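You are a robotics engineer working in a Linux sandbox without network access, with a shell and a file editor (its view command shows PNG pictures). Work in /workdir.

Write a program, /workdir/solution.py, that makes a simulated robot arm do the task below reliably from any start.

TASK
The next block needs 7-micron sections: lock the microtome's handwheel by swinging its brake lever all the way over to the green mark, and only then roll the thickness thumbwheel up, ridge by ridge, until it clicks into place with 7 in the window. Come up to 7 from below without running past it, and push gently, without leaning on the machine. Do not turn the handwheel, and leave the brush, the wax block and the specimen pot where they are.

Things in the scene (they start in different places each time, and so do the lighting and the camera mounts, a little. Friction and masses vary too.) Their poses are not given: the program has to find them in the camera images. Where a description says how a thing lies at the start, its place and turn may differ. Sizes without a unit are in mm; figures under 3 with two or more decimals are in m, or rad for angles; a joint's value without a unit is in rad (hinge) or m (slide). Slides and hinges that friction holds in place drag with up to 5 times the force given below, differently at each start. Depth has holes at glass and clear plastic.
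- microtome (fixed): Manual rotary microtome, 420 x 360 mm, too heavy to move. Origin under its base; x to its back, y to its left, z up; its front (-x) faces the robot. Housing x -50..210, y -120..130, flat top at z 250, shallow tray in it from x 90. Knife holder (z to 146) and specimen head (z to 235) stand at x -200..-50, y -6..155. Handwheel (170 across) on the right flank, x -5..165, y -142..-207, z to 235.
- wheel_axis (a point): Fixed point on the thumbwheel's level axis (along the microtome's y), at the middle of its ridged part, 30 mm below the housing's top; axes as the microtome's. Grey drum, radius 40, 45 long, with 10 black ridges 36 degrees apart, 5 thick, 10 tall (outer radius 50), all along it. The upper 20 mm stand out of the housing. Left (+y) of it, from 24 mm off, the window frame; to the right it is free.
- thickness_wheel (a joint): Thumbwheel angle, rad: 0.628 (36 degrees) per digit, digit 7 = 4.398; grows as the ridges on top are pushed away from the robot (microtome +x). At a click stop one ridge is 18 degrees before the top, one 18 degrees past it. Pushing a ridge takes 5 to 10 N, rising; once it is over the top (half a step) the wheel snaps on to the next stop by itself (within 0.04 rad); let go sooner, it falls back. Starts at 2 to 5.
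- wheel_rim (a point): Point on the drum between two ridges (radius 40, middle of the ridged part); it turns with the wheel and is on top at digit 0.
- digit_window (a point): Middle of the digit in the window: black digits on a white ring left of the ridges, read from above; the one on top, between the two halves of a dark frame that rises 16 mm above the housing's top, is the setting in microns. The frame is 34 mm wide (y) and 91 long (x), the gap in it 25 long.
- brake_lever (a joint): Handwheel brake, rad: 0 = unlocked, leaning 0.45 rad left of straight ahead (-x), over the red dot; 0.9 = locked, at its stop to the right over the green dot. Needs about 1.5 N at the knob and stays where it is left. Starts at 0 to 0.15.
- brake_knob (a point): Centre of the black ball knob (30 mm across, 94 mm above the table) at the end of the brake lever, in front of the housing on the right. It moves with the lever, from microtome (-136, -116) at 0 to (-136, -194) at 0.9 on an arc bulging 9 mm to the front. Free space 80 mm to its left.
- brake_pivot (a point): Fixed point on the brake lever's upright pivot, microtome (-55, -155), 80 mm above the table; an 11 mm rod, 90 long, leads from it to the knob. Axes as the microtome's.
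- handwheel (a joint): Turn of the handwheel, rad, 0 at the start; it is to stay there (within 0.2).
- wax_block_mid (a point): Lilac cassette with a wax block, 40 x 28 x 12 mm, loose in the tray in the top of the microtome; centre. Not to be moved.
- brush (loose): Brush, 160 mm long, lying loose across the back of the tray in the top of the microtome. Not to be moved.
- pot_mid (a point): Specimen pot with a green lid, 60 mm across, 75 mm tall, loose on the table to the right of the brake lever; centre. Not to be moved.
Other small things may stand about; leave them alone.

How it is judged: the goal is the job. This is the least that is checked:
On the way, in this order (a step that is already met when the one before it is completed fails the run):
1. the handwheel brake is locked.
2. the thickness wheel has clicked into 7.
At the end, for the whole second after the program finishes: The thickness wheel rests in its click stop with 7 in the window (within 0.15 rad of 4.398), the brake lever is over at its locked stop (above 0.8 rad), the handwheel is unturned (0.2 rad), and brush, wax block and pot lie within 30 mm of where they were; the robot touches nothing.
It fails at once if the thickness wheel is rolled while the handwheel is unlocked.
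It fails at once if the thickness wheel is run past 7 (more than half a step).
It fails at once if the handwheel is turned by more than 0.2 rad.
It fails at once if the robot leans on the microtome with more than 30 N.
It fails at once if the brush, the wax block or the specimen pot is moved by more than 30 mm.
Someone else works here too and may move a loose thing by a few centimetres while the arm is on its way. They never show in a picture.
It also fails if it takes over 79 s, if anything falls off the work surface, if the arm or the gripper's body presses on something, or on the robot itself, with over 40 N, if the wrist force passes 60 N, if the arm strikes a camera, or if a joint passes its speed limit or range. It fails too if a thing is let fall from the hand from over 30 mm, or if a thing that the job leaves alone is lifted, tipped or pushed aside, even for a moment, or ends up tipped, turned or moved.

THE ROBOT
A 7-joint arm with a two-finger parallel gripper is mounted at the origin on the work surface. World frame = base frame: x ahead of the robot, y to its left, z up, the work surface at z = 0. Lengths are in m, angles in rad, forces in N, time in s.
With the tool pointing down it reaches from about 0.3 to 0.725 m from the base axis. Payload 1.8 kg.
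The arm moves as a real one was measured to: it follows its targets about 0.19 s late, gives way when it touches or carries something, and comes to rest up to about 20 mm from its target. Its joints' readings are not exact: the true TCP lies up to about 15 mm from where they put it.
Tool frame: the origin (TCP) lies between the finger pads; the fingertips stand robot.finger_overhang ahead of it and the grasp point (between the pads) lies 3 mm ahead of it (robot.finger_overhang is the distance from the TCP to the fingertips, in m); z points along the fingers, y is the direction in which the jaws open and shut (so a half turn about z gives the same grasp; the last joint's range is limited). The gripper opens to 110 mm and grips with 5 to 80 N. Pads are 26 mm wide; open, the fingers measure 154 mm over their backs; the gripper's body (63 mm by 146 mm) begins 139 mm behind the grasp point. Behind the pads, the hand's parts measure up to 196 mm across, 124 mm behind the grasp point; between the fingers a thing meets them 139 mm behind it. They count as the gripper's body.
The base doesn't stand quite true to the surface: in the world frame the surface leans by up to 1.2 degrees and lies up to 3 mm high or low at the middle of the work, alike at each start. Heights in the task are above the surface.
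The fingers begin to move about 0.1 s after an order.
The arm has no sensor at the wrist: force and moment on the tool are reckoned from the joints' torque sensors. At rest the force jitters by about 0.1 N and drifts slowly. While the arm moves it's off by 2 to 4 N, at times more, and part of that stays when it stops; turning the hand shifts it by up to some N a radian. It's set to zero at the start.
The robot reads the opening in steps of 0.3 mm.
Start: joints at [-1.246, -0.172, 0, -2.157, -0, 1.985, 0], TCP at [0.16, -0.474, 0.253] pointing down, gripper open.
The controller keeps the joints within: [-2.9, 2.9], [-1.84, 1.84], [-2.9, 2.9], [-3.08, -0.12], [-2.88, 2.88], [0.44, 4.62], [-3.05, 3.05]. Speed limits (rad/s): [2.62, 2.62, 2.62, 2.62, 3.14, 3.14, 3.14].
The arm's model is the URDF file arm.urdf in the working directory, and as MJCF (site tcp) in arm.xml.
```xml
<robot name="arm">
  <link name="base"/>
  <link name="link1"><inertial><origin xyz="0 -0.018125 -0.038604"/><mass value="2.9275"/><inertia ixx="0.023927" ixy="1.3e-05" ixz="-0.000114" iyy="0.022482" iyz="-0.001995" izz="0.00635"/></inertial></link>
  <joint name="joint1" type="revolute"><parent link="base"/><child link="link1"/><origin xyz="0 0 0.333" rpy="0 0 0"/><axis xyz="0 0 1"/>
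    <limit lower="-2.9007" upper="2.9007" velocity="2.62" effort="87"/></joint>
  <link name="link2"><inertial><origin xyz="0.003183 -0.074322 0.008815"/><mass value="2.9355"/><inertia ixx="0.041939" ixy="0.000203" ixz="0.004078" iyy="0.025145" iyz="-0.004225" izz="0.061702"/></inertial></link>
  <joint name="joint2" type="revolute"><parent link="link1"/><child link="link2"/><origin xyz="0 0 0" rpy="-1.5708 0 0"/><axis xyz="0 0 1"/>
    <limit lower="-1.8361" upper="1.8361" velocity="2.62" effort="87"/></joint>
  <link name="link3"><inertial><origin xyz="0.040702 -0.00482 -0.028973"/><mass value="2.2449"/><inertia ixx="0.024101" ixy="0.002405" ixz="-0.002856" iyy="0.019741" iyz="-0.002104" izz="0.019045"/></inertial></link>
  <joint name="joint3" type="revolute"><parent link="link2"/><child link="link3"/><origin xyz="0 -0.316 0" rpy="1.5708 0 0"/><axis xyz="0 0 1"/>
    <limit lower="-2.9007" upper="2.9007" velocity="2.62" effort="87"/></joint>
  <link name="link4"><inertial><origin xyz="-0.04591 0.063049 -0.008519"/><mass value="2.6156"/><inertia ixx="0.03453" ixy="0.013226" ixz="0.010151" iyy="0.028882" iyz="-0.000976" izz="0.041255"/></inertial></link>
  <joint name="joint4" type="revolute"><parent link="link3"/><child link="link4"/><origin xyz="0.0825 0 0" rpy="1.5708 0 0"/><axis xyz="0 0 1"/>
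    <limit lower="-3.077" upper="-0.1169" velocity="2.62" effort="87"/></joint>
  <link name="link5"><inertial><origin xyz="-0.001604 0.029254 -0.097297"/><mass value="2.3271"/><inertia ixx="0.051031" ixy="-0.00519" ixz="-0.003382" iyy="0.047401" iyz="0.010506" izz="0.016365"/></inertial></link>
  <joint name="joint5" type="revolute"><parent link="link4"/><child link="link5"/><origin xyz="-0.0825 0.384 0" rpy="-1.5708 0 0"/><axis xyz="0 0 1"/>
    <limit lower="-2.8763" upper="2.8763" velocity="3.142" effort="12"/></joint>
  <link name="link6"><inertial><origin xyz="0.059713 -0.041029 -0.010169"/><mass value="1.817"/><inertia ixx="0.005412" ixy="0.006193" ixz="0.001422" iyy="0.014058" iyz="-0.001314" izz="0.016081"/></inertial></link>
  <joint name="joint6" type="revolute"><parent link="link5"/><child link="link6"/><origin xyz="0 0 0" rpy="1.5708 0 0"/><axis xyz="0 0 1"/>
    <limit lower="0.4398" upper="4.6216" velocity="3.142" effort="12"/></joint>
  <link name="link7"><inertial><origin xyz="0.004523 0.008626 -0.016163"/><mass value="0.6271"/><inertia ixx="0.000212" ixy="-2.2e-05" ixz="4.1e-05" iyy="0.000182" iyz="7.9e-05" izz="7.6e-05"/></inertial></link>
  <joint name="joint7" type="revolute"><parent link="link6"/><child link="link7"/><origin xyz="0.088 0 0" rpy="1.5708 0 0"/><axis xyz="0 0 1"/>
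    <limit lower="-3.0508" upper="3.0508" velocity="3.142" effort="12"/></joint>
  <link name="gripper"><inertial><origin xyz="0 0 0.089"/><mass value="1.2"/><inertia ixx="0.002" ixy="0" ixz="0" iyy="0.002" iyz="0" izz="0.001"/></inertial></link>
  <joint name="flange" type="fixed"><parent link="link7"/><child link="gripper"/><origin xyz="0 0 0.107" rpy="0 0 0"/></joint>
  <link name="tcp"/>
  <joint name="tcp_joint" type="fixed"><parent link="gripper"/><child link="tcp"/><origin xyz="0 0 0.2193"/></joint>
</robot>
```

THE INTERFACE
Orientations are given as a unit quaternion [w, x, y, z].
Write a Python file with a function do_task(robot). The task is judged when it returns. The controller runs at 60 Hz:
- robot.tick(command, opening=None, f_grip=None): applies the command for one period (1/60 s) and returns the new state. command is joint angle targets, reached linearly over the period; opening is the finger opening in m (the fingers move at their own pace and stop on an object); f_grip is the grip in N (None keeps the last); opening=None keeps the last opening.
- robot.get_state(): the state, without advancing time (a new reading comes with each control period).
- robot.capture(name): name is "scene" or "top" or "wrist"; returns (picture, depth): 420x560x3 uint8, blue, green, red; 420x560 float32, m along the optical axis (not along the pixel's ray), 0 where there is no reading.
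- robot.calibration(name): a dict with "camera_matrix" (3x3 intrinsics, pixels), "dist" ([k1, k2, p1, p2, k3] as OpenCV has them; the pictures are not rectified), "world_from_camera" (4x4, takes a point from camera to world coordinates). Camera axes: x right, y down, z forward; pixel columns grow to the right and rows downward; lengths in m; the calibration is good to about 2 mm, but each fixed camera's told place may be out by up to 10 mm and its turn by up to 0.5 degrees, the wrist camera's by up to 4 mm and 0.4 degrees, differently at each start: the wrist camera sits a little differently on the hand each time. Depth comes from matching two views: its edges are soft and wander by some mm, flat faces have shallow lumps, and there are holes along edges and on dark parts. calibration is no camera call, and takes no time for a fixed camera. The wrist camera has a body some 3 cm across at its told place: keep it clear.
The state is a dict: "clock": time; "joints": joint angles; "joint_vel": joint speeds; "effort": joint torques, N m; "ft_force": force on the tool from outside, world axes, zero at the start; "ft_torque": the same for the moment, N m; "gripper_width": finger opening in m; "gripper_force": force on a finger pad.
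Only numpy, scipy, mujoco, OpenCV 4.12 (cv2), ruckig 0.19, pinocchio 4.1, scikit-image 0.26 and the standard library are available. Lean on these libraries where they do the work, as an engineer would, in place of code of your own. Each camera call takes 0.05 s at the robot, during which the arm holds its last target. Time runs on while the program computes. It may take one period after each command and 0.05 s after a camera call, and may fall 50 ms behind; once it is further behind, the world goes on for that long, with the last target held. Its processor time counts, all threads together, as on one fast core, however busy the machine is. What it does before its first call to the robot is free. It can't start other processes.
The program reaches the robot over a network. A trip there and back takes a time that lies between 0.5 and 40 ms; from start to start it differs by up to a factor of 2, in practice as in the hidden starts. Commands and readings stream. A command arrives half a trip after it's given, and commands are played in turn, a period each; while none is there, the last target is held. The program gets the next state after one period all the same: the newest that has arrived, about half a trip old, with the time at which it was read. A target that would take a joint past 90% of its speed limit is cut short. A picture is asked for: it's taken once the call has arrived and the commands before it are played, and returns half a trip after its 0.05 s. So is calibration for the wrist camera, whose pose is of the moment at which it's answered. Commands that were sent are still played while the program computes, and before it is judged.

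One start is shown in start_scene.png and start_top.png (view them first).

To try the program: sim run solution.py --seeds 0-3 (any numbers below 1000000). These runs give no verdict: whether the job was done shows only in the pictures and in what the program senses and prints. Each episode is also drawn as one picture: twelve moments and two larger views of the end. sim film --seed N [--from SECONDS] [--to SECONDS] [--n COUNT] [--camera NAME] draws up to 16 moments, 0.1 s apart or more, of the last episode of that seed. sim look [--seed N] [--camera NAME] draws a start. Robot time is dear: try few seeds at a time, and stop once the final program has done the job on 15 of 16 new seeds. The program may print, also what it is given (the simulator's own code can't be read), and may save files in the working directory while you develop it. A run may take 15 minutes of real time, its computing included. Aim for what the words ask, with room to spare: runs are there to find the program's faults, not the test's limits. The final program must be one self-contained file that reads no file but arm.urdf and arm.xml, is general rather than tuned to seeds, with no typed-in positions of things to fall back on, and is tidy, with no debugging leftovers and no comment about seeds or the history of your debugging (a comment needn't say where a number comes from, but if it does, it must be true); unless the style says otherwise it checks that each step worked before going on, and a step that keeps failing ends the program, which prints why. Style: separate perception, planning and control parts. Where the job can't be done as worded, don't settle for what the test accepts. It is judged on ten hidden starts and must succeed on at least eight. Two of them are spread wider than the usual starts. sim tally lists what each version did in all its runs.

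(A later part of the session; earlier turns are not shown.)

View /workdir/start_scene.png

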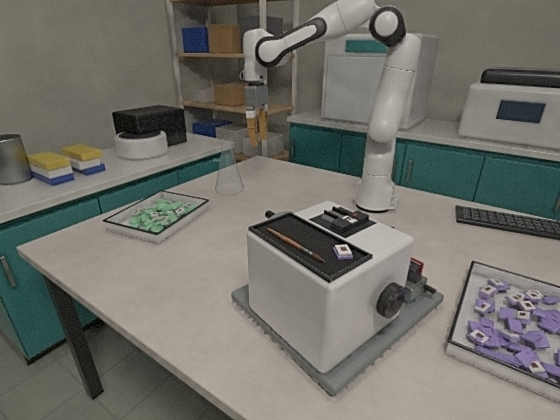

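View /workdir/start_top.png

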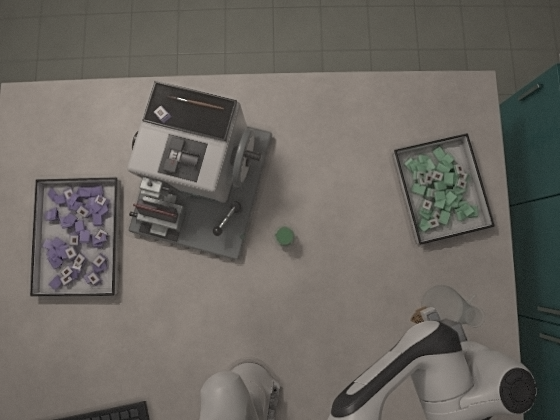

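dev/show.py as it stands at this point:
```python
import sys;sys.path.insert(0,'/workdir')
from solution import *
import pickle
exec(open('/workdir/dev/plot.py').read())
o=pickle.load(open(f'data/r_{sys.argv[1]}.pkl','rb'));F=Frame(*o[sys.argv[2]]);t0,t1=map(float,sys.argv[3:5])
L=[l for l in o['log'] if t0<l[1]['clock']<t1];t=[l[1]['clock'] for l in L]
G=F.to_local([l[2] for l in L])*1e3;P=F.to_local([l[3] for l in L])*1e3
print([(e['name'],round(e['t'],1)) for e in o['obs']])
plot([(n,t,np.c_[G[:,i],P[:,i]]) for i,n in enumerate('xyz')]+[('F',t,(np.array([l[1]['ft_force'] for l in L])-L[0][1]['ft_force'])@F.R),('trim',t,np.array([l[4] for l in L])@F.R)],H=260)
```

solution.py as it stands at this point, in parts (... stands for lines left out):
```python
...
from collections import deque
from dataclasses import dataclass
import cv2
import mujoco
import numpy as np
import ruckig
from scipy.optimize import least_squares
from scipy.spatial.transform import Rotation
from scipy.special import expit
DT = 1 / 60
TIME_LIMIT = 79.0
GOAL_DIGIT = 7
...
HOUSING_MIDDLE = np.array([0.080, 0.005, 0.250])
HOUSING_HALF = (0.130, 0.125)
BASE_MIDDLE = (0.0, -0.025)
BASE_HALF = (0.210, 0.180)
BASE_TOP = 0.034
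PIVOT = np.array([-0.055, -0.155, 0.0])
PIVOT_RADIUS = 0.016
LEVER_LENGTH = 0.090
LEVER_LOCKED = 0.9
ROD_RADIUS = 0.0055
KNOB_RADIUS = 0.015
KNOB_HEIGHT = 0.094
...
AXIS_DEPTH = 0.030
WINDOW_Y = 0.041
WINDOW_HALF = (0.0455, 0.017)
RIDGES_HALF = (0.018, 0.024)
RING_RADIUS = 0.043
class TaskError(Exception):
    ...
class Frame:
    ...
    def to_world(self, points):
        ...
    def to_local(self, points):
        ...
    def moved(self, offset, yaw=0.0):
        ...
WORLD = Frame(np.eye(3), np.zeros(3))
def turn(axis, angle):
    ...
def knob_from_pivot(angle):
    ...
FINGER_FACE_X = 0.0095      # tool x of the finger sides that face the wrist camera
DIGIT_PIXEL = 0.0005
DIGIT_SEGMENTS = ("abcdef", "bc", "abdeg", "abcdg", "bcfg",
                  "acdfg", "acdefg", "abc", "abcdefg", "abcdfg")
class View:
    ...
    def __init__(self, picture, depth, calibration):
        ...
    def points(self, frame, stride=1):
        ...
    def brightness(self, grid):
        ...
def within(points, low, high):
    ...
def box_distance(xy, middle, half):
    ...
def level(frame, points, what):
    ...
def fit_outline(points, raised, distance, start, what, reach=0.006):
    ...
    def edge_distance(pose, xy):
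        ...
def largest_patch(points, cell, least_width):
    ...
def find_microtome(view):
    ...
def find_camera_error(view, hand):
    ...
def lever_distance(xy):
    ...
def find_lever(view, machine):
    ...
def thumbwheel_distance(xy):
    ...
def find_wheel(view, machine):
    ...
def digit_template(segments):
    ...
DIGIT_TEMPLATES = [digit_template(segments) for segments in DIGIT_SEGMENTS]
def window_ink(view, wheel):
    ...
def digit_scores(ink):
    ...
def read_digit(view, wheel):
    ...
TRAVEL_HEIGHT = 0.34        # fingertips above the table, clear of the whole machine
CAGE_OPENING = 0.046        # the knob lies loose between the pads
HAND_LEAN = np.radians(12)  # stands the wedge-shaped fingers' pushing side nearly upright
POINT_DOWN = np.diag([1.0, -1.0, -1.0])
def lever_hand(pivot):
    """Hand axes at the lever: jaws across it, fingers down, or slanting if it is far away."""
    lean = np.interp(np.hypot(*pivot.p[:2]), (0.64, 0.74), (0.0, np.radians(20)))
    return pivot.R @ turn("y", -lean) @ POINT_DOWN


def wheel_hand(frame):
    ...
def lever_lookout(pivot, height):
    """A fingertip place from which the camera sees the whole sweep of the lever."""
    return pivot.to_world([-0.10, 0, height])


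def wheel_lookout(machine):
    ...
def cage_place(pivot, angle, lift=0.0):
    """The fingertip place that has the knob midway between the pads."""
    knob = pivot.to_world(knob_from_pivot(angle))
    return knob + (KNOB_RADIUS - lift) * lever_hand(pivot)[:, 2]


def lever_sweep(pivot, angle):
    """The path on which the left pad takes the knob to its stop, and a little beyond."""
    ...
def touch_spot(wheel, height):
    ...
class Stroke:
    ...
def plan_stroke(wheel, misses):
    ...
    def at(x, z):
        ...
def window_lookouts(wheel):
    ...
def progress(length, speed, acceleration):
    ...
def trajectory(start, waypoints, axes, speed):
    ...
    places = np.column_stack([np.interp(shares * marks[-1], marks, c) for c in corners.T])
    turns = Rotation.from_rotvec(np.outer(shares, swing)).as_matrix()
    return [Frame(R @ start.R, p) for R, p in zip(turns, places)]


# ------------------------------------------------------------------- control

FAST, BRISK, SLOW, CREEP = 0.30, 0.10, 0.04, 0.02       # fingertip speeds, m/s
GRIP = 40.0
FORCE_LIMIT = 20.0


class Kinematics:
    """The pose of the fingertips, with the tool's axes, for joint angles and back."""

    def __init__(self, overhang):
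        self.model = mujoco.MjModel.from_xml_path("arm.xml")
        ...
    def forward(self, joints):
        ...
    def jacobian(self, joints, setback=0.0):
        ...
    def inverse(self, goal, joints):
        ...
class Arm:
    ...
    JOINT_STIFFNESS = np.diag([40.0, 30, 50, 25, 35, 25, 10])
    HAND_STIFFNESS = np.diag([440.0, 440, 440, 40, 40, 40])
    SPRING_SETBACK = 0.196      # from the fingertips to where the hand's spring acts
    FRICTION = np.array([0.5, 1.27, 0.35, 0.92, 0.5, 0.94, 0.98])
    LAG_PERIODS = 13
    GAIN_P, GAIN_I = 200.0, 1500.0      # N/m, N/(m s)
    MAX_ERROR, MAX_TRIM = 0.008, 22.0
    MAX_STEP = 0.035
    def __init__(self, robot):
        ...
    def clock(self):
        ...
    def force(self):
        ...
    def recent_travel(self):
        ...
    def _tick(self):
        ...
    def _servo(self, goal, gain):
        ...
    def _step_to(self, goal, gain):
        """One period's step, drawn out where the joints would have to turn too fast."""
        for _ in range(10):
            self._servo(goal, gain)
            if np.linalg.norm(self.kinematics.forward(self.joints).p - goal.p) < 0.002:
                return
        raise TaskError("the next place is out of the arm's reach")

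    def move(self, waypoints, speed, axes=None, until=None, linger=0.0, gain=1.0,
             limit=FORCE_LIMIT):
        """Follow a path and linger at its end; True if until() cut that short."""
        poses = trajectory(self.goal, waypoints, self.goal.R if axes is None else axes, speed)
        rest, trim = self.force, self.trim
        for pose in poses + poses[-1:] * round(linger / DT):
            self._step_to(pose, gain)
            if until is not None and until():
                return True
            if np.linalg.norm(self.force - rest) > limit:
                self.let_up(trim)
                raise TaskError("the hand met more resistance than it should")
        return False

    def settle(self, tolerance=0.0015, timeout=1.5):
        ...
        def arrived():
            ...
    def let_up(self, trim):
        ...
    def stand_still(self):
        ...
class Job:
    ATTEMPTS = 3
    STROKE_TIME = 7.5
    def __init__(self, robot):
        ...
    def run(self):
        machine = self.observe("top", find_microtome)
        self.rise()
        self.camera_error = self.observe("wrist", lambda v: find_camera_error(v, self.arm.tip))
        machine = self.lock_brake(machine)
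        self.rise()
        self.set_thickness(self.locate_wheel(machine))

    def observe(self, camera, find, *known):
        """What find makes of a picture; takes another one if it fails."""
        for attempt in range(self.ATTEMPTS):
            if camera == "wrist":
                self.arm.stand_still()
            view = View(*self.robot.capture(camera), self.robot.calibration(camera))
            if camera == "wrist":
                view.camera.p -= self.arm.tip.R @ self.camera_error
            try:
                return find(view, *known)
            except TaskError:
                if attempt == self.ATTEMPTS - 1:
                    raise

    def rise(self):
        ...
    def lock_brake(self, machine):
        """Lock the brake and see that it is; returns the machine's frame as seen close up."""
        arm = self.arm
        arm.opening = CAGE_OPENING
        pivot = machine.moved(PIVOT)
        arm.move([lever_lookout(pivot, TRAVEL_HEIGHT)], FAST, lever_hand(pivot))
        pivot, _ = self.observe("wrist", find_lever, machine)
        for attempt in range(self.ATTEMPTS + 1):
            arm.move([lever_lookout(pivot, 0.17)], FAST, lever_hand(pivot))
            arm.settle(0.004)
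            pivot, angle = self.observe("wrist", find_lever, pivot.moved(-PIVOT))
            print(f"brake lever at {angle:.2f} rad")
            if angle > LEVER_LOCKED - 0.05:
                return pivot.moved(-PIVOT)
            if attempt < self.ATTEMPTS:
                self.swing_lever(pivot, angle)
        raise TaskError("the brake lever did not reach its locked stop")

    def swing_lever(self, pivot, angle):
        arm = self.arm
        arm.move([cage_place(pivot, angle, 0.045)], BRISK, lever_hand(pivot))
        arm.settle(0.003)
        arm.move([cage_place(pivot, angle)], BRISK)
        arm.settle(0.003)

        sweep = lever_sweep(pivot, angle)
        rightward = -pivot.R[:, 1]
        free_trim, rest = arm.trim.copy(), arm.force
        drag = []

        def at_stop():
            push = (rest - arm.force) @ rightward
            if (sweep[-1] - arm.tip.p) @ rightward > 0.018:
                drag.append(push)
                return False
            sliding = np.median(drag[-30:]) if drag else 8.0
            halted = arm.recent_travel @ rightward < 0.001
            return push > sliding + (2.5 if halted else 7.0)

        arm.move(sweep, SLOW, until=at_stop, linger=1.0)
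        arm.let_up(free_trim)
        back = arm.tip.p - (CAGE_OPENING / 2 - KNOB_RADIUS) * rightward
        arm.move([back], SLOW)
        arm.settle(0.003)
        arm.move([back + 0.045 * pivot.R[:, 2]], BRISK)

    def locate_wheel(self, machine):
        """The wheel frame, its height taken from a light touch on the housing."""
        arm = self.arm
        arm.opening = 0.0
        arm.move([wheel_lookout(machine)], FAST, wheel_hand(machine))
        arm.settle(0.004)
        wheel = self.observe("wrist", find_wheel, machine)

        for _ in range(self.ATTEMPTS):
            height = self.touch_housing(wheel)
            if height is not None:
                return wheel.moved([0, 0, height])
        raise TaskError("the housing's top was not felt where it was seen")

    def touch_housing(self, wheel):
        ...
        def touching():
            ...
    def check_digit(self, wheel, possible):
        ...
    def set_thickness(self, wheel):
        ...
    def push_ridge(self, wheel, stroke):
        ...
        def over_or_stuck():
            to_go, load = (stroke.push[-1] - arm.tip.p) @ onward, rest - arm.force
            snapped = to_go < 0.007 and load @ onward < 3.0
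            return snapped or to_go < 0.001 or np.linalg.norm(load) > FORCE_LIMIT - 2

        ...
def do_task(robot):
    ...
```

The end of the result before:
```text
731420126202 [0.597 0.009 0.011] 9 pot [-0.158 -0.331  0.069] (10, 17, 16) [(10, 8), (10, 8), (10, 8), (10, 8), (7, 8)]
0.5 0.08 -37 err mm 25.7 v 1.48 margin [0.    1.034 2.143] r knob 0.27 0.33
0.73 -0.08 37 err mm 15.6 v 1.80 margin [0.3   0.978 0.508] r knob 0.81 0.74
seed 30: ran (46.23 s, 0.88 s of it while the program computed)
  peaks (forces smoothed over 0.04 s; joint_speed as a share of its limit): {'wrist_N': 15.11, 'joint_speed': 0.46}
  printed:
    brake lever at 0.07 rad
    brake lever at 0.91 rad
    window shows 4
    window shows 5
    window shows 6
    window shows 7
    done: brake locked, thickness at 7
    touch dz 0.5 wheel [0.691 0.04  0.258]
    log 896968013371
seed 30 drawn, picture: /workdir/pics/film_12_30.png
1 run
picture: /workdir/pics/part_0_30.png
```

```bash
cd /workdir; python3 dev/show.py 896968013371 pivot 6 17; cp /tmp/p.png /tmp/p1.png; python3 dev/show.py 896968013371 wheel 21 45
```

View /workdir/pics/part_0_30.png

View /tmp/p1.png

View /tmp/p.png

```text
[('find_microtome', 0.0), ('<lambda>', 1.8), ('find_lever', 4.9), ('find_lever', 6.8), ('find_lever', 17.0), ('find_wheel', 20.8), ('read_digit', 27.2), ('read_digit', 32.7), ('read_digit', 38.1), ('read_digit', 43.5)]
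[('find_microtome', 0.0), ('<lambda>', 1.8), ('find_lever', 4.9), ('find_lever', 6.8), ('find_lever', 17.0), ('find_wheel', 20.8), ('read_digit', 27.2), ('read_digit', 32.7), ('read_digit', 38.1), ('read_digit', 43.5)]
```

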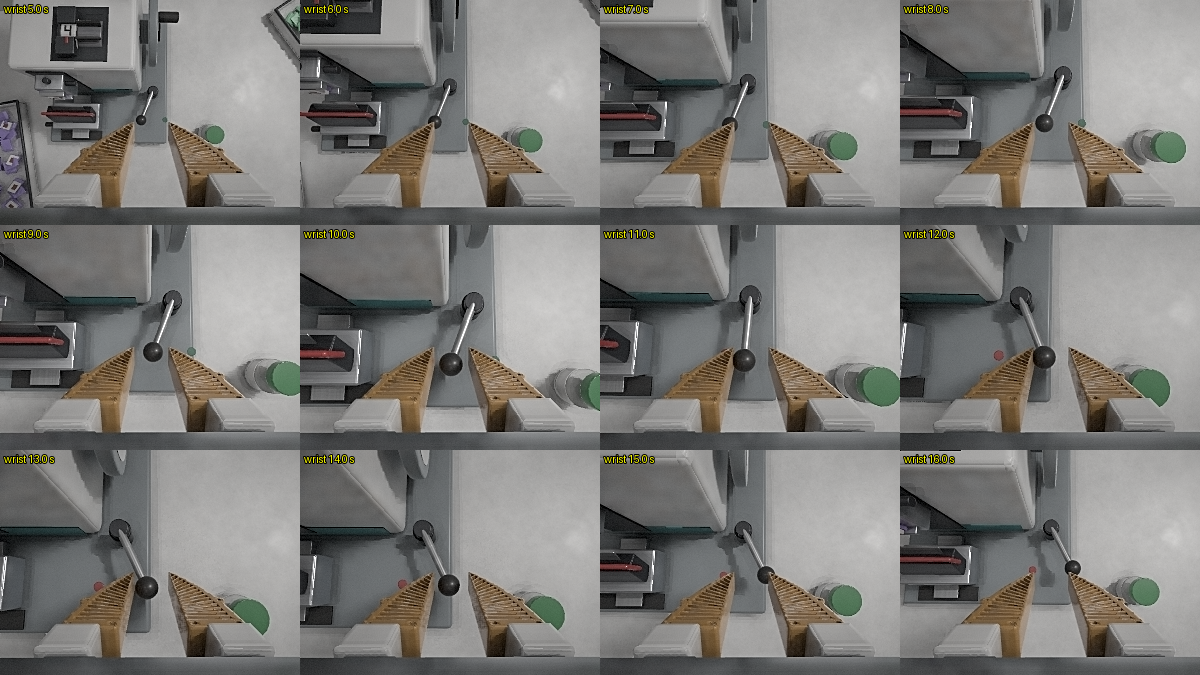

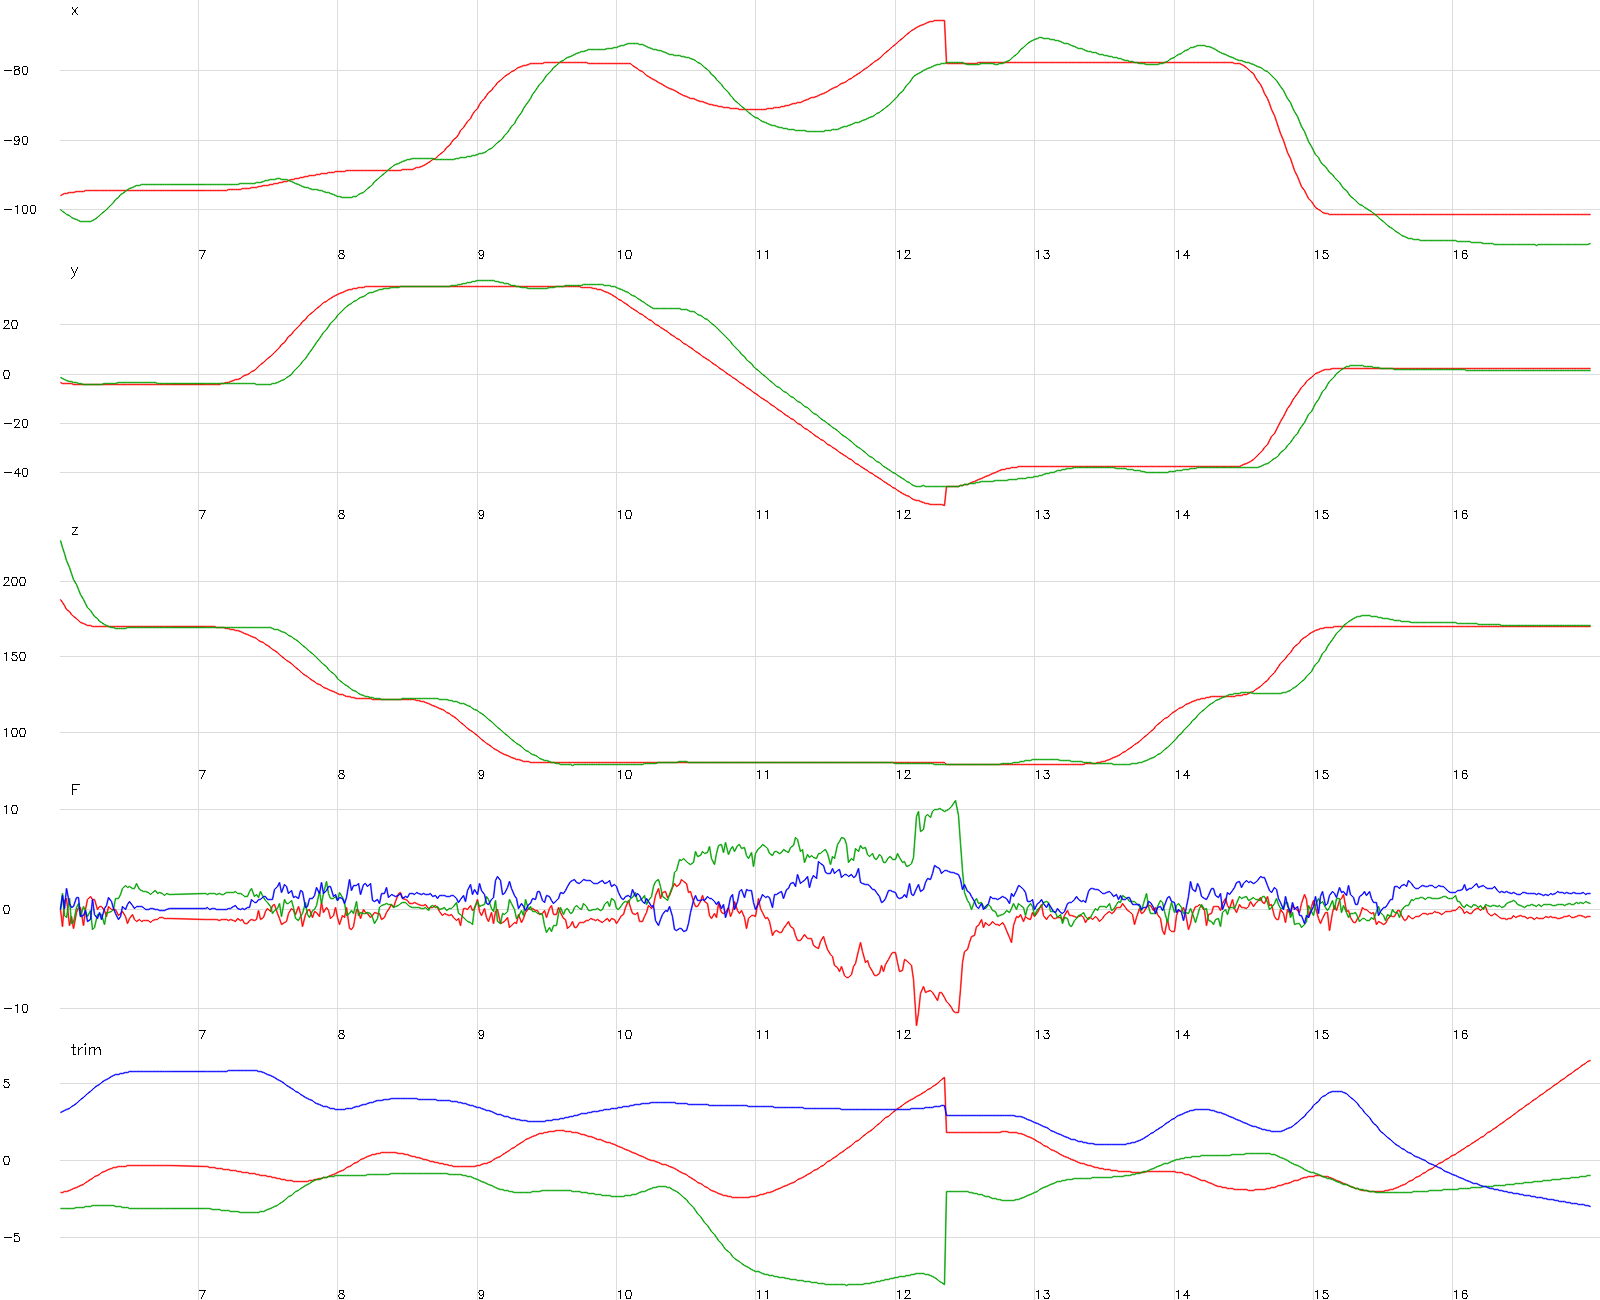

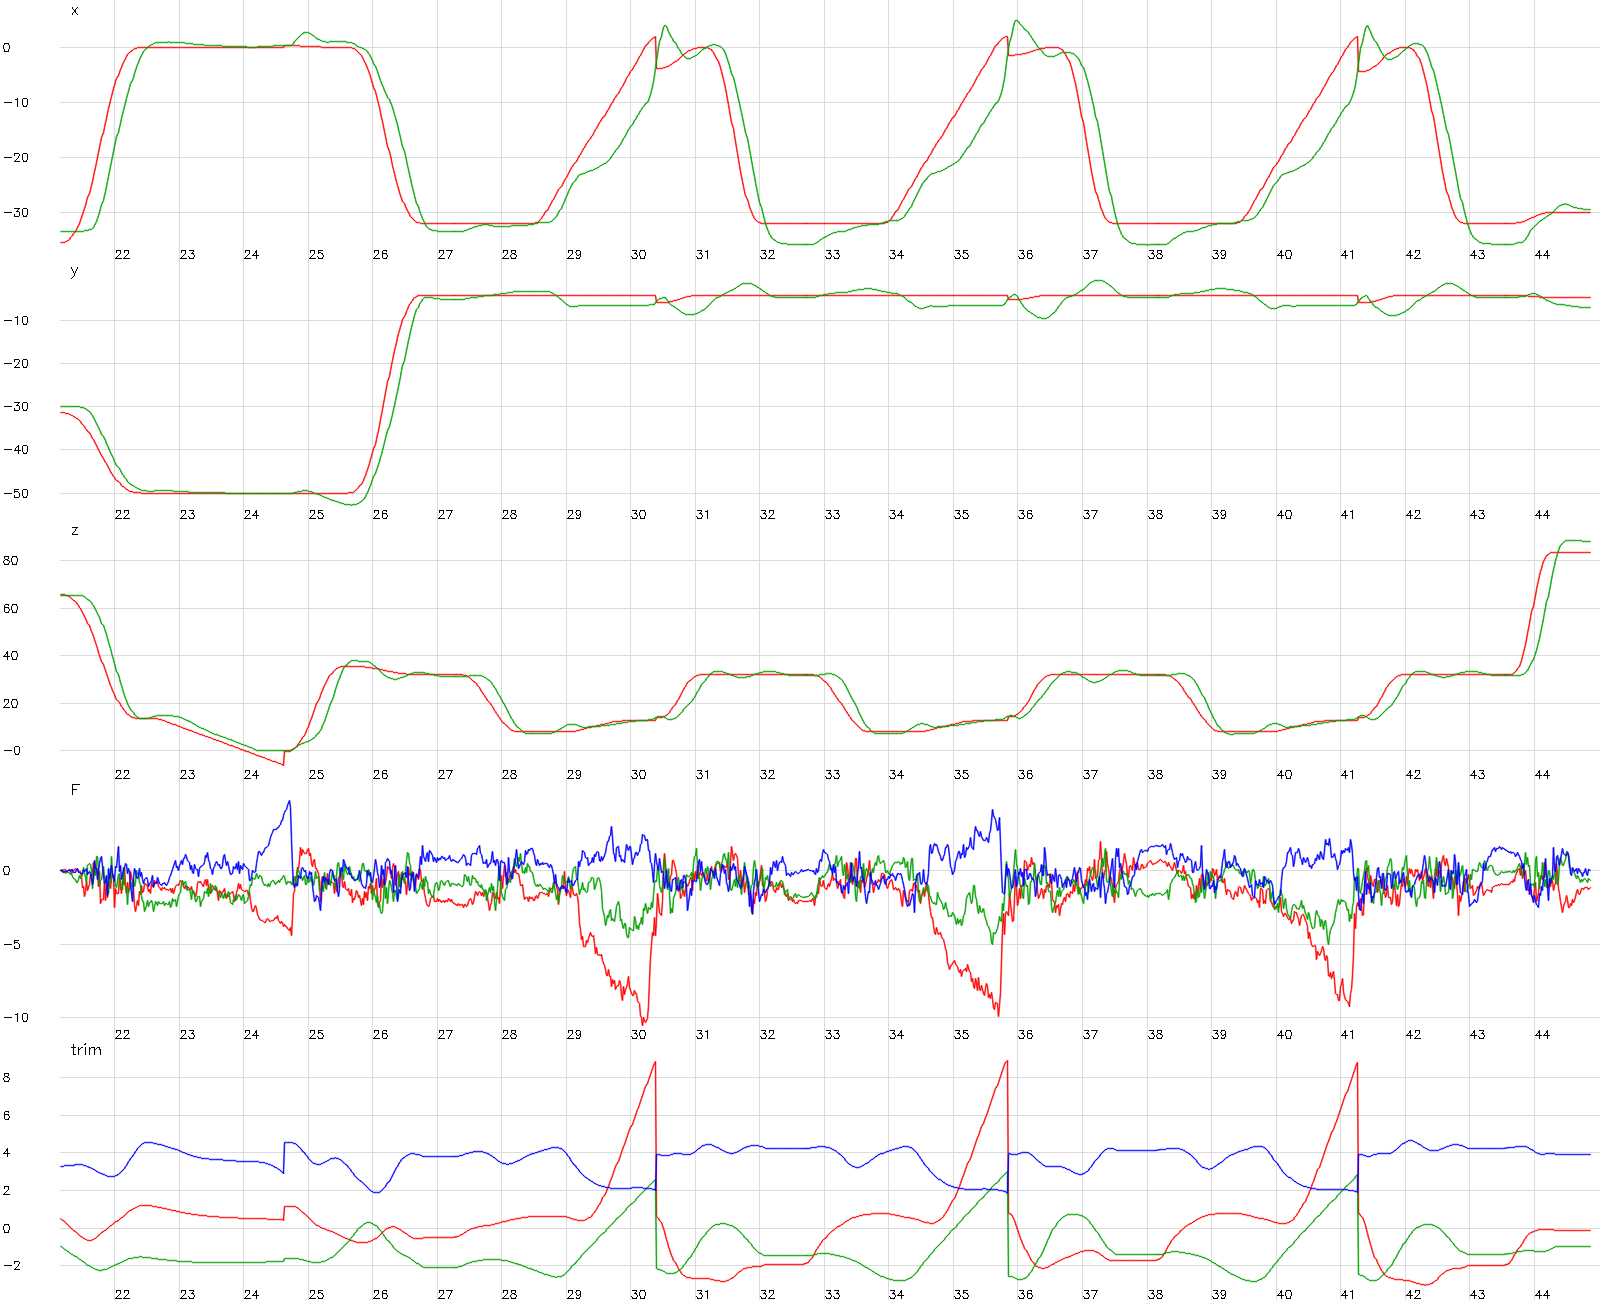

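```bash
cd /workdir; python3 - <<'E'
s=open('solution.py').read()
def rep(a,b):
    global s
    assert a in s,a
    s=s.replace(a,b)
rep('''    return pivot.to_world([-0.10, 0, height])
''','''    fingers = lever_hand(pivot)[:, 2]
    return pivot.to_world([-0.10, 0, KNOB_HEIGHT]) + (height - KNOB_HEIGHT) * fingers / fingers[2]
''')
rep('''    """The fingertip place that has the knob midway between the pads."""
    knob = pivot.to_world(knob_from_pivot(angle))
''','''    """The fingertip place that has the knob midway between the pads.

    The ball rolls across the pad as the lever turns; the hand goes along with most of that.
    """
    rolled = 0.8 * KNOB_RADIUS * (angle - LEVER_LOCKED / 2)
    knob = pivot.to_world(knob_from_pivot(angle) - [rolled, 0, 0])
''')
rep('''            arm.move([lever_lookout(pivot, 0.17)], FAST, lever_hand(pivot))
            arm.settle(0.004)
''','''            arm.move([lever_lookout(pivot, 0.17)], FAST, lever_hand(pivot))
''')
rep('''wheel_hand(machine))
        arm.settle(0.004)
''','''wheel_hand(machine))
''')
rep('''            push = (rest - arm.force) @ rightward
''','''            push = (rest - arm.force) @ rightward
            if np.linalg.norm(rest - arm.force) > PUSH_LIMIT:
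                return True
''')
rep("np.linalg.norm(load) > FORCE_LIMIT - 2","np.linalg.norm(load) > PUSH_LIMIT")
rep("FORCE_LIMIT = 20.0\n","PUSH_LIMIT = 17.0       # ends a push, whose result is then looked at\nFORCE_LIMIT = 20.0      # ends the job\n")
rep("0.30, 0.10, 0.04, 0.02 ","0.30, 0.10, 0.035, 0.02")
rep("arm.move([back + 0.045 * pivot.R[:, 2]], BRISK)","arm.move([back - 0.045 * arm.goal.R[:, 2]], BRISK)")
rep(''', linger=0.0, gain=1.0,
             limit=FORCE_LIMIT):''',''', linger=0.0, gain=1.0):''')
rep("rest) > limit:","rest) > FORCE_LIMIT:")
rep('''        self.camera_error = self.observe("wrist", lambda v: find_camera_error(v, self.arm.tip))
''','''        self.arm.stand_still()
        self.camera_error = self.observe("wrist", find_camera_error, self.arm.tip)
''')
open('solution.py','w').write(s)
E
python3 dev/chk.py | awk '$6>2'; (sed 's/(0.64, 0.74), (0.0/(0.1, 0.2), (0.0/' solution.py; cat dev/tail.py) > dev/lean.py; sim run dev/lean.py --seeds 30 | tee /tmp/o; python3 dev/show.py $(awk '/ log /{print $2}' /tmp/o) pivot 6 17; sed -n '/^# ---.* planning/,$p' solution.py
```

View /tmp/p.png

```text
0.5 0.08 -37 err mm 35.8 v 1.48 margin [0.    1.034 2.155] r knob 0.27 0.33
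0.73 -0.08 37 err mm 15.6 v 1.80 margin [0.3   0.978 0.508] r knob 0.80 0.74
seed 30: ran (45.53 s, 0.89 s of it while the program computed)
  peaks (forces smoothed over 0.04 s; joint_speed as a share of its limit): {'wrist_N': 13.82, 'joint_speed': 0.47}
  printed:
    brake lever at 0.07 rad
    brake lever at 0.91 rad
    window shows 4
    window shows 5
    window shows 6
    window shows 7
    done: brake locked, thickness at 7
    touch dz 0.7 wheel [0.691 0.04  0.258]
    log 978457933637
seed 30 drawn, picture: /workdir/pics/film_13_30.png
1 run
[('find_microtome', 0.0), ('find_camera_error', 1.8), ('find_lever', 4.9), ('find_lever', 6.8), ('find_lever', 16.3), ('find_wheel', 20.0), ('read_digit', 26.2), ('read_digit', 31.7), ('read_digit', 37.3), ('read_digit', 42.9)]
# ------------------------------------------------------------------ planning

TRAVEL_HEIGHT = 0.34        # fingertips above the table, clear of the whole machine
CAGE_OPENING = 0.046        # the knob lies loose between the pads
HAND_LEAN = np.radians(12)  # stands the wedge-shaped fingers' pushing side nearly upright
POINT_DOWN = np.diag([1.0, -1.0, -1.0])


def lever_hand(pivot):
    """Hand axes at the lever: jaws across it, fingers down, or slanting if it is far away."""
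    lean = np.interp(np.hypot(*pivot.p[:2]), (0.64, 0.74), (0.0, np.radians(20)))
    return pivot.R @ turn("y", -lean) @ POINT_DOWN


def wheel_hand(frame):
    """Hand axes at the wheel: fingertip edge along the ridges, camera over the window."""
    return frame.R @ turn("y", -HAND_LEAN) @ turn("z", np.pi / 2) @ POINT_DOWN


def lever_lookout(pivot, height):
    """A fingertip place from which the camera sees the whole sweep of the lever."""
    fingers = lever_hand(pivot)[:, 2]
    return pivot.to_world([-0.10, 0, KNOB_HEIGHT]) + (height - KNOB_HEIGHT) * fingers / fingers[2]


def wheel_lookout(machine):
    """A fingertip place from which the camera sees the front half of the housing's top."""
    return machine.to_world([-0.01, -0.07, 0.315])


def cage_place(pivot, angle, lift=0.0):
    """The fingertip place that has the knob midway between the pads.

    The ball rolls across the pad as the lever turns; the hand goes along with most of that.
    """
    rolled = 0.8 * KNOB_RADIUS * (angle - LEVER_LOCKED / 2)
    knob = pivot.to_world(knob_from_pivot(angle) - [rolled, 0, 0])
    return knob + (KNOB_RADIUS - lift) * lever_hand(pivot)[:, 2]


def lever_sweep(pivot, angle):
    """The path on which the left pad takes the knob to its stop, and a little beyond."""
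    slack = pivot.R @ [0, KNOB_RADIUS - CAGE_OPENING / 2, 0]
    return [cage_place(pivot, a) + slack for a in np.linspace(angle, LEVER_LOCKED + 0.1, 16)]


def touch_spot(wheel, height):
    """A place over the bare housing to the right of the wheel."""
    return wheel.to_world([0, -0.05, height])


@dataclass
class Stroke:
    """Fingertip places for rolling the wheel on by one ridge."""
    hover: np.ndarray
    start: np.ndarray
    push: list
    clear: np.ndarray


def plan_stroke(wheel, misses):
    """Down in front of the near ridge, then over the drum to its top and no further.

    The push ends midway between the ridges' resting places, so that it cannot carry a
    second ridge over. After a miss it runs a little lower and longer.
    """
    sink, extra = 0.001 * misses, 0.0015 * misses

    def at(x, z):
        return wheel.to_world([x, -0.004, z])

    return Stroke(hover=at(-0.032, 0.032), start=at(-0.032, 0.008 - sink),
                  push=[at(-0.022, 0.008 - sink), at(-0.009, 0.0125 - sink),
                        at(0.002 + extra, 0.013 - sink)],
                  clear=at(0.0, 0.032))


def window_lookouts(wheel):
    """Fingertip places for reading the window; the hand's shadow falls differently at each."""
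    hover = plan_stroke(wheel, 0).hover
    return [hover + wheel.R @ shift for shift in ([0, 0, 0], [0.025, -0.03, 0.005],
                                                  [-0.01, -0.06, 0.03], [-0.03, -0.01, 0.04])]


def progress(length, speed, acceleration):
    """Smooth rest-to-rest travel over a length, one value for each control period."""
    request, curve = ruckig.InputParameter(1), ruckig.Trajectory(1)
    request.target_position = [length]
    request.max_velocity = [speed]
    request.max_acceleration = [acceleration]
    request.max_jerk = [8 * acceleration]
    ruckig.Ruckig(1).calculate(request, curve)
    times = np.arange(DT, curve.duration + DT, DT)
    return np.array([curve.at_time(min(t, curve.duration))[0][0] for t in times])


def trajectory(start, waypoints, axes, speed):
    """Poses for each control period along straight pieces, turning evenly to the axes."""
    corners = np.array([start.p, *waypoints])
    marks = np.r_[0, np.cumsum(np.linalg.norm(np.diff(corners, axis=0), axis=1) + 1e-9)]
    swing = Rotation.from_matrix(axes @ start.R.T).as_rotvec()
    length = max(marks[-1], 0.2 * np.linalg.norm(swing), 1e-3)
    shares = progress(length, speed, max(0.15, 2 * speed)) / length
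    places = np.column_stack([np.interp(shares * marks[-1], marks, c) for c in corners.T])
    turns = Rotation.from_rotvec(np.outer(shares, swing)).as_matrix()
    return [Frame(R @ start.R, p) for R, p in zip(turns, places)]


# ------------------------------------------------------------------- control

FAST, BRISK, SLOW, CREEP = 0.30, 0.10, 0.035, 0.02      # fingertip speeds, m/s
GRIP = 40.0
PUSH_LIMIT = 17.0       # ends a push, whose result is then looked at
FORCE_LIMIT = 20.0      # ends the job


class Kinematics:
    """The pose of the fingertips, with the tool's axes, for joint angles and back."""

    def __init__(self, overhang):
        self.model = mujoco.MjModel.from_xml_path("arm.xml")
        self.model.site("tcp").pos[2] += overhang
        self.model.site("tcp").sameframe = 0
        self.data = mujoco.MjData(self.model)
        self.site = self.data.site("tcp")
        self.low, self.high = (self.model.jnt_range + [0.05, -0.05]).T

    def forward(self, joints):
        self.data.qpos[:] = joints
        mujoco.mj_kinematics(self.model, self.data)
        return Frame(self.site.xmat.reshape(3, 3).copy(), self.site.xpos.copy())

    def jacobian(self, joints, setback=0.0):
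        """The hand's Jacobian at a point that far behind the fingertips."""
        point = self.forward(joints).to_world([0, 0, -setback])
        jacobian = np.zeros((6, 7))
        mujoco.mj_comPos(self.model, self.data)
        mujoco.mj_jac(self.model, self.data, jacobian[:3], jacobian[3:], point,
                      self.model.body("gripper").id)
        return jacobian

    def inverse(self, goal, joints):
        """Joints for a pose close to that of the given ones; the third joint keeps still."""
        for _ in range(2):
            pose = self.forward(joints)
            jacobian = self.jacobian(joints)
            jacobian[:, 2] = 0
            error = np.r_[goal.p - pose.p, cv2.Rodrigues(goal.R @ pose.R.T)[0][:, 0]]
            step = jacobian.T @ np.linalg.solve(jacobian @ jacobian.T + 1e-4 * np.eye(6), error)
            joints = np.clip(joints + np.clip(step, -0.015, 0.015), self.low, self.high)
        return joints


class Arm:
    """Leads the fingertips along paths.

    The arm hangs on its joint targets as on a spring. The targets are set ahead by as much
    as it takes to overcome the joints' friction, and to apply the force that a PI loop on
    the fingertips' place asks for.
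    """
    # An approximate model of the arm's springs and of its joints' friction (N m).
    JOINT_STIFFNESS = np.diag([40.0, 30, 50, 25, 35, 25, 10])
    HAND_STIFFNESS = np.diag([440.0, 440, 440, 40, 40, 40])
    SPRING_SETBACK = 0.196      # from the fingertips to where the hand's spring acts
    FRICTION = np.array([0.5, 1.27, 0.35, 0.92, 0.5, 0.94, 0.98])

    LAG_PERIODS = 13
    GAIN_P, GAIN_I = 200.0, 1500.0      # N/m, N/(m s)
    MAX_ERROR, MAX_TRIM = 0.008, 22.0
    MAX_STEP = 0.035

    def __init__(self, robot):
        self.robot = robot
        self.kinematics = Kinematics(robot.finger_overhang)
        self.state = robot.get_state()
        self.joints = self.targets = np.array(self.state["joints"], float)
        self.opening = 0.0
        self.tip = self.goal = self.kinematics.forward(self.joints)
        self.goals = deque([self.goal.p] * self.LAG_PERIODS, self.LAG_PERIODS)
        self.places = deque([self.tip.p], 15)
        self.forces = deque([self.state["ft_force"]], 6)
        self.trim = np.zeros(3)
        self.heading = np.zeros(7)

    @property
    def clock(self):
        return self.state["clock"]

    @property
    def force(self):
        return np.mean(self.forces, axis=0)

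    @property
    def recent_travel(self):
        """How far the fingertips went in the last quarter of a second."""
        return self.places[-1] - self.places[0]

    def _tick(self):
        self.state = self.robot.tick(self.targets, self.opening, GRIP)
        self.tip = self.kinematics.forward(self.state["joints"])
        self.goals.append(self.goal.p)
        self.places.append(self.tip.p)
        self.forces.append(self.state["ft_force"])

    def _servo(self, goal, gain):
        error = gain * np.clip(self.goals[0] - self.tip.p, -self.MAX_ERROR, self.MAX_ERROR)
        self.trim = np.clip(self.trim + self.GAIN_I * DT * error, -self.MAX_TRIM, self.MAX_TRIM)
        joints = self.kinematics.inverse(goal, self.joints)
        self.heading = np.clip(self.heading + (joints - self.joints) / 0.002, -1, 1)
        self.goal, self.joints = goal, joints

        at_tip = self.kinematics.jacobian(joints)[:3]
        at_spring = self.kinematics.jacobian(joints, self.SPRING_SETBACK)
        stiffness = self.JOINT_STIFFNESS + at_spring.T @ self.HAND_STIFFNESS @ at_spring
        torque = 0.9 * self.FRICTION * self.heading + at_tip.T @ (self.trim + self.GAIN_P * error)
        step = joints + np.linalg.solve(stiffness, torque) - self.targets
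        self.targets = self.targets + step / max(1.0, np.abs(step).max() / self.MAX_STEP)
        self._tick()

    def _step_to(self, goal, gain):
        """One period's step, drawn out where the joints would have to turn too fast."""
        for _ in range(10):
            self._servo(goal, gain)
            if np.linalg.norm(self.kinematics.forward(self.joints).p - goal.p) < 0.002:
                return
        raise TaskError("the next place is out of the arm's reach")

    def move(self, waypoints, speed, axes=None, until=None, linger=0.0, gain=1.0):
        """Follow a path and linger at its end; True if until() cut that short."""
        poses = trajectory(self.goal, waypoints, self.goal.R if axes is None else axes, speed)
        rest, trim = self.force, self.trim
        for pose in poses + poses[-1:] * round(linger / DT):
            self._step_to(pose, gain)
            if until is not None and until():
                return True
            if np.linalg.norm(self.force - rest) > FORCE_LIMIT:
                self.let_up(trim)
                raise TaskError("the hand met more resistance than it should")
        return False

    def settle(self, tolerance=0.0015, timeout=1.5):
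        """Stay at the goal until the fingertips have come to it."""
        def arrived():
            return (np.linalg.norm(self.tip.p - self.goal.p) < tolerance
                    and np.linalg.norm(self.recent_travel) < 2 * tolerance)
        self.move([self.goal.p], SLOW, until=arrived, linger=timeout)

    def let_up(self, trim):
        """Stop pushing: take the present place as the goal, with a trim that holds no load."""
        self.goal = Frame(self.goal.R, self.tip.p)
        self.goals.extend([self.tip.p] * self.LAG_PERIODS)
        self.trim = trim.copy()

    def stand_still(self):
        """Hold the joint targets until the arm and the fingers are at rest."""
        for _ in range(round(1.5 / DT)):
            self._tick()
            if (np.linalg.norm(self.recent_travel) < 0.0004
                    and abs(self.state["gripper_width"] - self.opening) < 0.002):
                return


# ------------------------------------------------------------------- the job

class Job:
    ATTEMPTS = 3
    STROKE_TIME = 7.5

    def __init__(self, robot):
        self.robot = robot
        self.arm = Arm(robot)
        self.camera_error = np.zeros(3)

    def run(self):
        machine = self.observe("top", find_microtome)
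        self.rise()
        self.arm.stand_still()
        self.camera_error = self.observe("wrist", find_camera_error, self.arm.tip)
        machine = self.lock_brake(machine)
        self.rise()
        self.set_thickness(self.locate_wheel(machine))

    def observe(self, camera, find, *known):
        """What find makes of a picture; takes another one if it fails."""
        for attempt in range(self.ATTEMPTS):
            if camera == "wrist":
                self.arm.stand_still()
            view = View(*self.robot.capture(camera), self.robot.calibration(camera))
            if camera == "wrist":
                view.camera.p -= self.arm.tip.R @ self.camera_error
            try:
                return find(view, *known)
            except TaskError:
                if attempt == self.ATTEMPTS - 1:
                    raise

    def rise(self):
        place = self.arm.goal.p
        self.arm.move([[place[0], place[1], max(place[2], TRAVEL_HEIGHT)]], FAST)

    def lock_brake(self, machine):
        """Lock the brake and see that it is; returns the machine's frame as seen close up."""
        arm = self.arm
        arm.opening = CAGE_OPENING
        pivot = machine.moved(PIVOT)
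        arm.move([lever_lookout(pivot, TRAVEL_HEIGHT)], FAST, lever_hand(pivot))
        pivot, _ = self.observe("wrist", find_lever, machine)
        for attempt in range(self.ATTEMPTS + 1):
            arm.move([lever_lookout(pivot, 0.17)], FAST, lever_hand(pivot))
            pivot, angle = self.observe("wrist", find_lever, pivot.moved(-PIVOT))
            print(f"brake lever at {angle:.2f} rad")
            if angle > LEVER_LOCKED - 0.05:
                return pivot.moved(-PIVOT)
            if attempt < self.ATTEMPTS:
                self.swing_lever(pivot, angle)
        raise TaskError("the brake lever did not reach its locked stop")

    def swing_lever(self, pivot, angle):
        arm = self.arm
        arm.move([cage_place(pivot, angle, 0.045)], BRISK, lever_hand(pivot))
        arm.settle(0.003)
        arm.move([cage_place(pivot, angle)], BRISK)
        arm.settle(0.003)

        sweep = lever_sweep(pivot, angle)
        rightward = -pivot.R[:, 1]
        free_trim, rest = arm.trim.copy(), arm.force
        drag = []

        def at_stop():
            push = (rest - arm.force) @ rightward
            if np.linalg.norm(rest - arm.force) > PUSH_LIMIT:
                return True
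            if (sweep[-1] - arm.tip.p) @ rightward > 0.018:
                drag.append(push)
                return False
            sliding = np.median(drag[-30:]) if drag else 8.0
            halted = arm.recent_travel @ rightward < 0.001
            return push > sliding + (2.5 if halted else 7.0)

        arm.move(sweep, SLOW, until=at_stop, linger=1.0)
        arm.let_up(free_trim)
        back = arm.tip.p - (CAGE_OPENING / 2 - KNOB_RADIUS) * rightward
        arm.move([back], SLOW)
        arm.settle(0.003)
        arm.move([back - 0.045 * arm.goal.R[:, 2]], BRISK)

    def locate_wheel(self, machine):
        """The wheel frame, its height taken from a light touch on the housing."""
        arm = self.arm
        arm.opening = 0.0
        arm.move([wheel_lookout(machine)], FAST, wheel_hand(machine))
        wheel = self.observe("wrist", find_wheel, machine)

        for _ in range(self.ATTEMPTS):
            height = self.touch_housing(wheel)
            if height is not None:
                return wheel.moved([0, 0, height])
        raise TaskError("the housing's top was not felt where it was seen")

    def touch_housing(self, wheel):
        """The height in the wheel frame at which the fingertips meet the housing, or None."""
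        arm = self.arm
        arm.move([touch_spot(wheel, 0.014)], BRISK, wheel_hand(wheel))
        arm.settle(0.002)
        up, free_trim, rest = wheel.R[:, 2], arm.trim.copy(), arm.force

        def touching():
            return (arm.force - rest) @ up > 4.0 and abs(arm.recent_travel @ up) < 0.0004

        touched = arm.move([touch_spot(wheel, -0.014)], CREEP / 2, until=touching, linger=1.0,
                           gain=0.5)
        height = wheel.to_local(arm.tip.p)[2]
        arm.let_up(free_trim)
        arm.move([touch_spot(wheel, 0.036)], BRISK)
        return height if touched and abs(height) < 0.010 else None

    def check_digit(self, wheel, possible):
        """Go back over the stroke's start and read the window, from other sides if need be."""
        for place in window_lookouts(wheel):
            self.arm.move([place], BRISK)
            digit = self.observe("wrist", read_digit, wheel)
            print(f"window shows {'no clear digit' if digit is None else digit}")
            if digit in possible:
                return digit
        raise TaskError(f"the window shows none of {list(possible)}")

    def set_thickness(self, wheel):
        digit, misses = self.check_digit(wheel, range(GOAL_DIGIT + 1)), 0
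        while digit != GOAL_DIGIT:
            if misses > self.ATTEMPTS:
                raise TaskError(f"the wheel does not move on from {digit}")
            if self.arm.clock > TIME_LIMIT - self.STROKE_TIME:
                raise TaskError(f"time ran out with the wheel at {digit}")
            self.push_ridge(wheel, plan_stroke(wheel, misses))
            before, digit = digit, self.check_digit(wheel, (digit, digit + 1))
            misses = misses + 1 if digit == before else 0

    def push_ridge(self, wheel, stroke):
        arm = self.arm
        if np.linalg.norm(arm.goal.p - stroke.hover) > 0.002:
            arm.move([stroke.hover], BRISK)
        arm.settle(0.004)
        arm.move([stroke.start], SLOW)
        arm.settle(0.002)

        onward, free_trim, rest = wheel.R[:, 0], arm.trim.copy(), arm.force

        def over_or_stuck():
            to_go, load = (stroke.push[-1] - arm.tip.p) @ onward, rest - arm.force
            snapped = to_go < 0.007 and load @ onward < 3.0
            return snapped or to_go < 0.001 or np.linalg.norm(load) > PUSH_LIMIT

        arm.move(stroke.push, CREEP, until=over_or_stuck, linger=1.0)
        arm.let_up(free_trim)
        arm.move([stroke.clear], BRISK)


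def do_task(robot):
    job = Job(robot)
    try:
        job.run()
        print(f"done: brake locked, thickness at {GOAL_DIGIT}")
    except TaskError as error:
        print(f"stopped: {error}")
    try:
        job.rise()
    except TaskError as error:
        print(f"could not lift the hand further: {error}")
    job.arm.stand_still()
```

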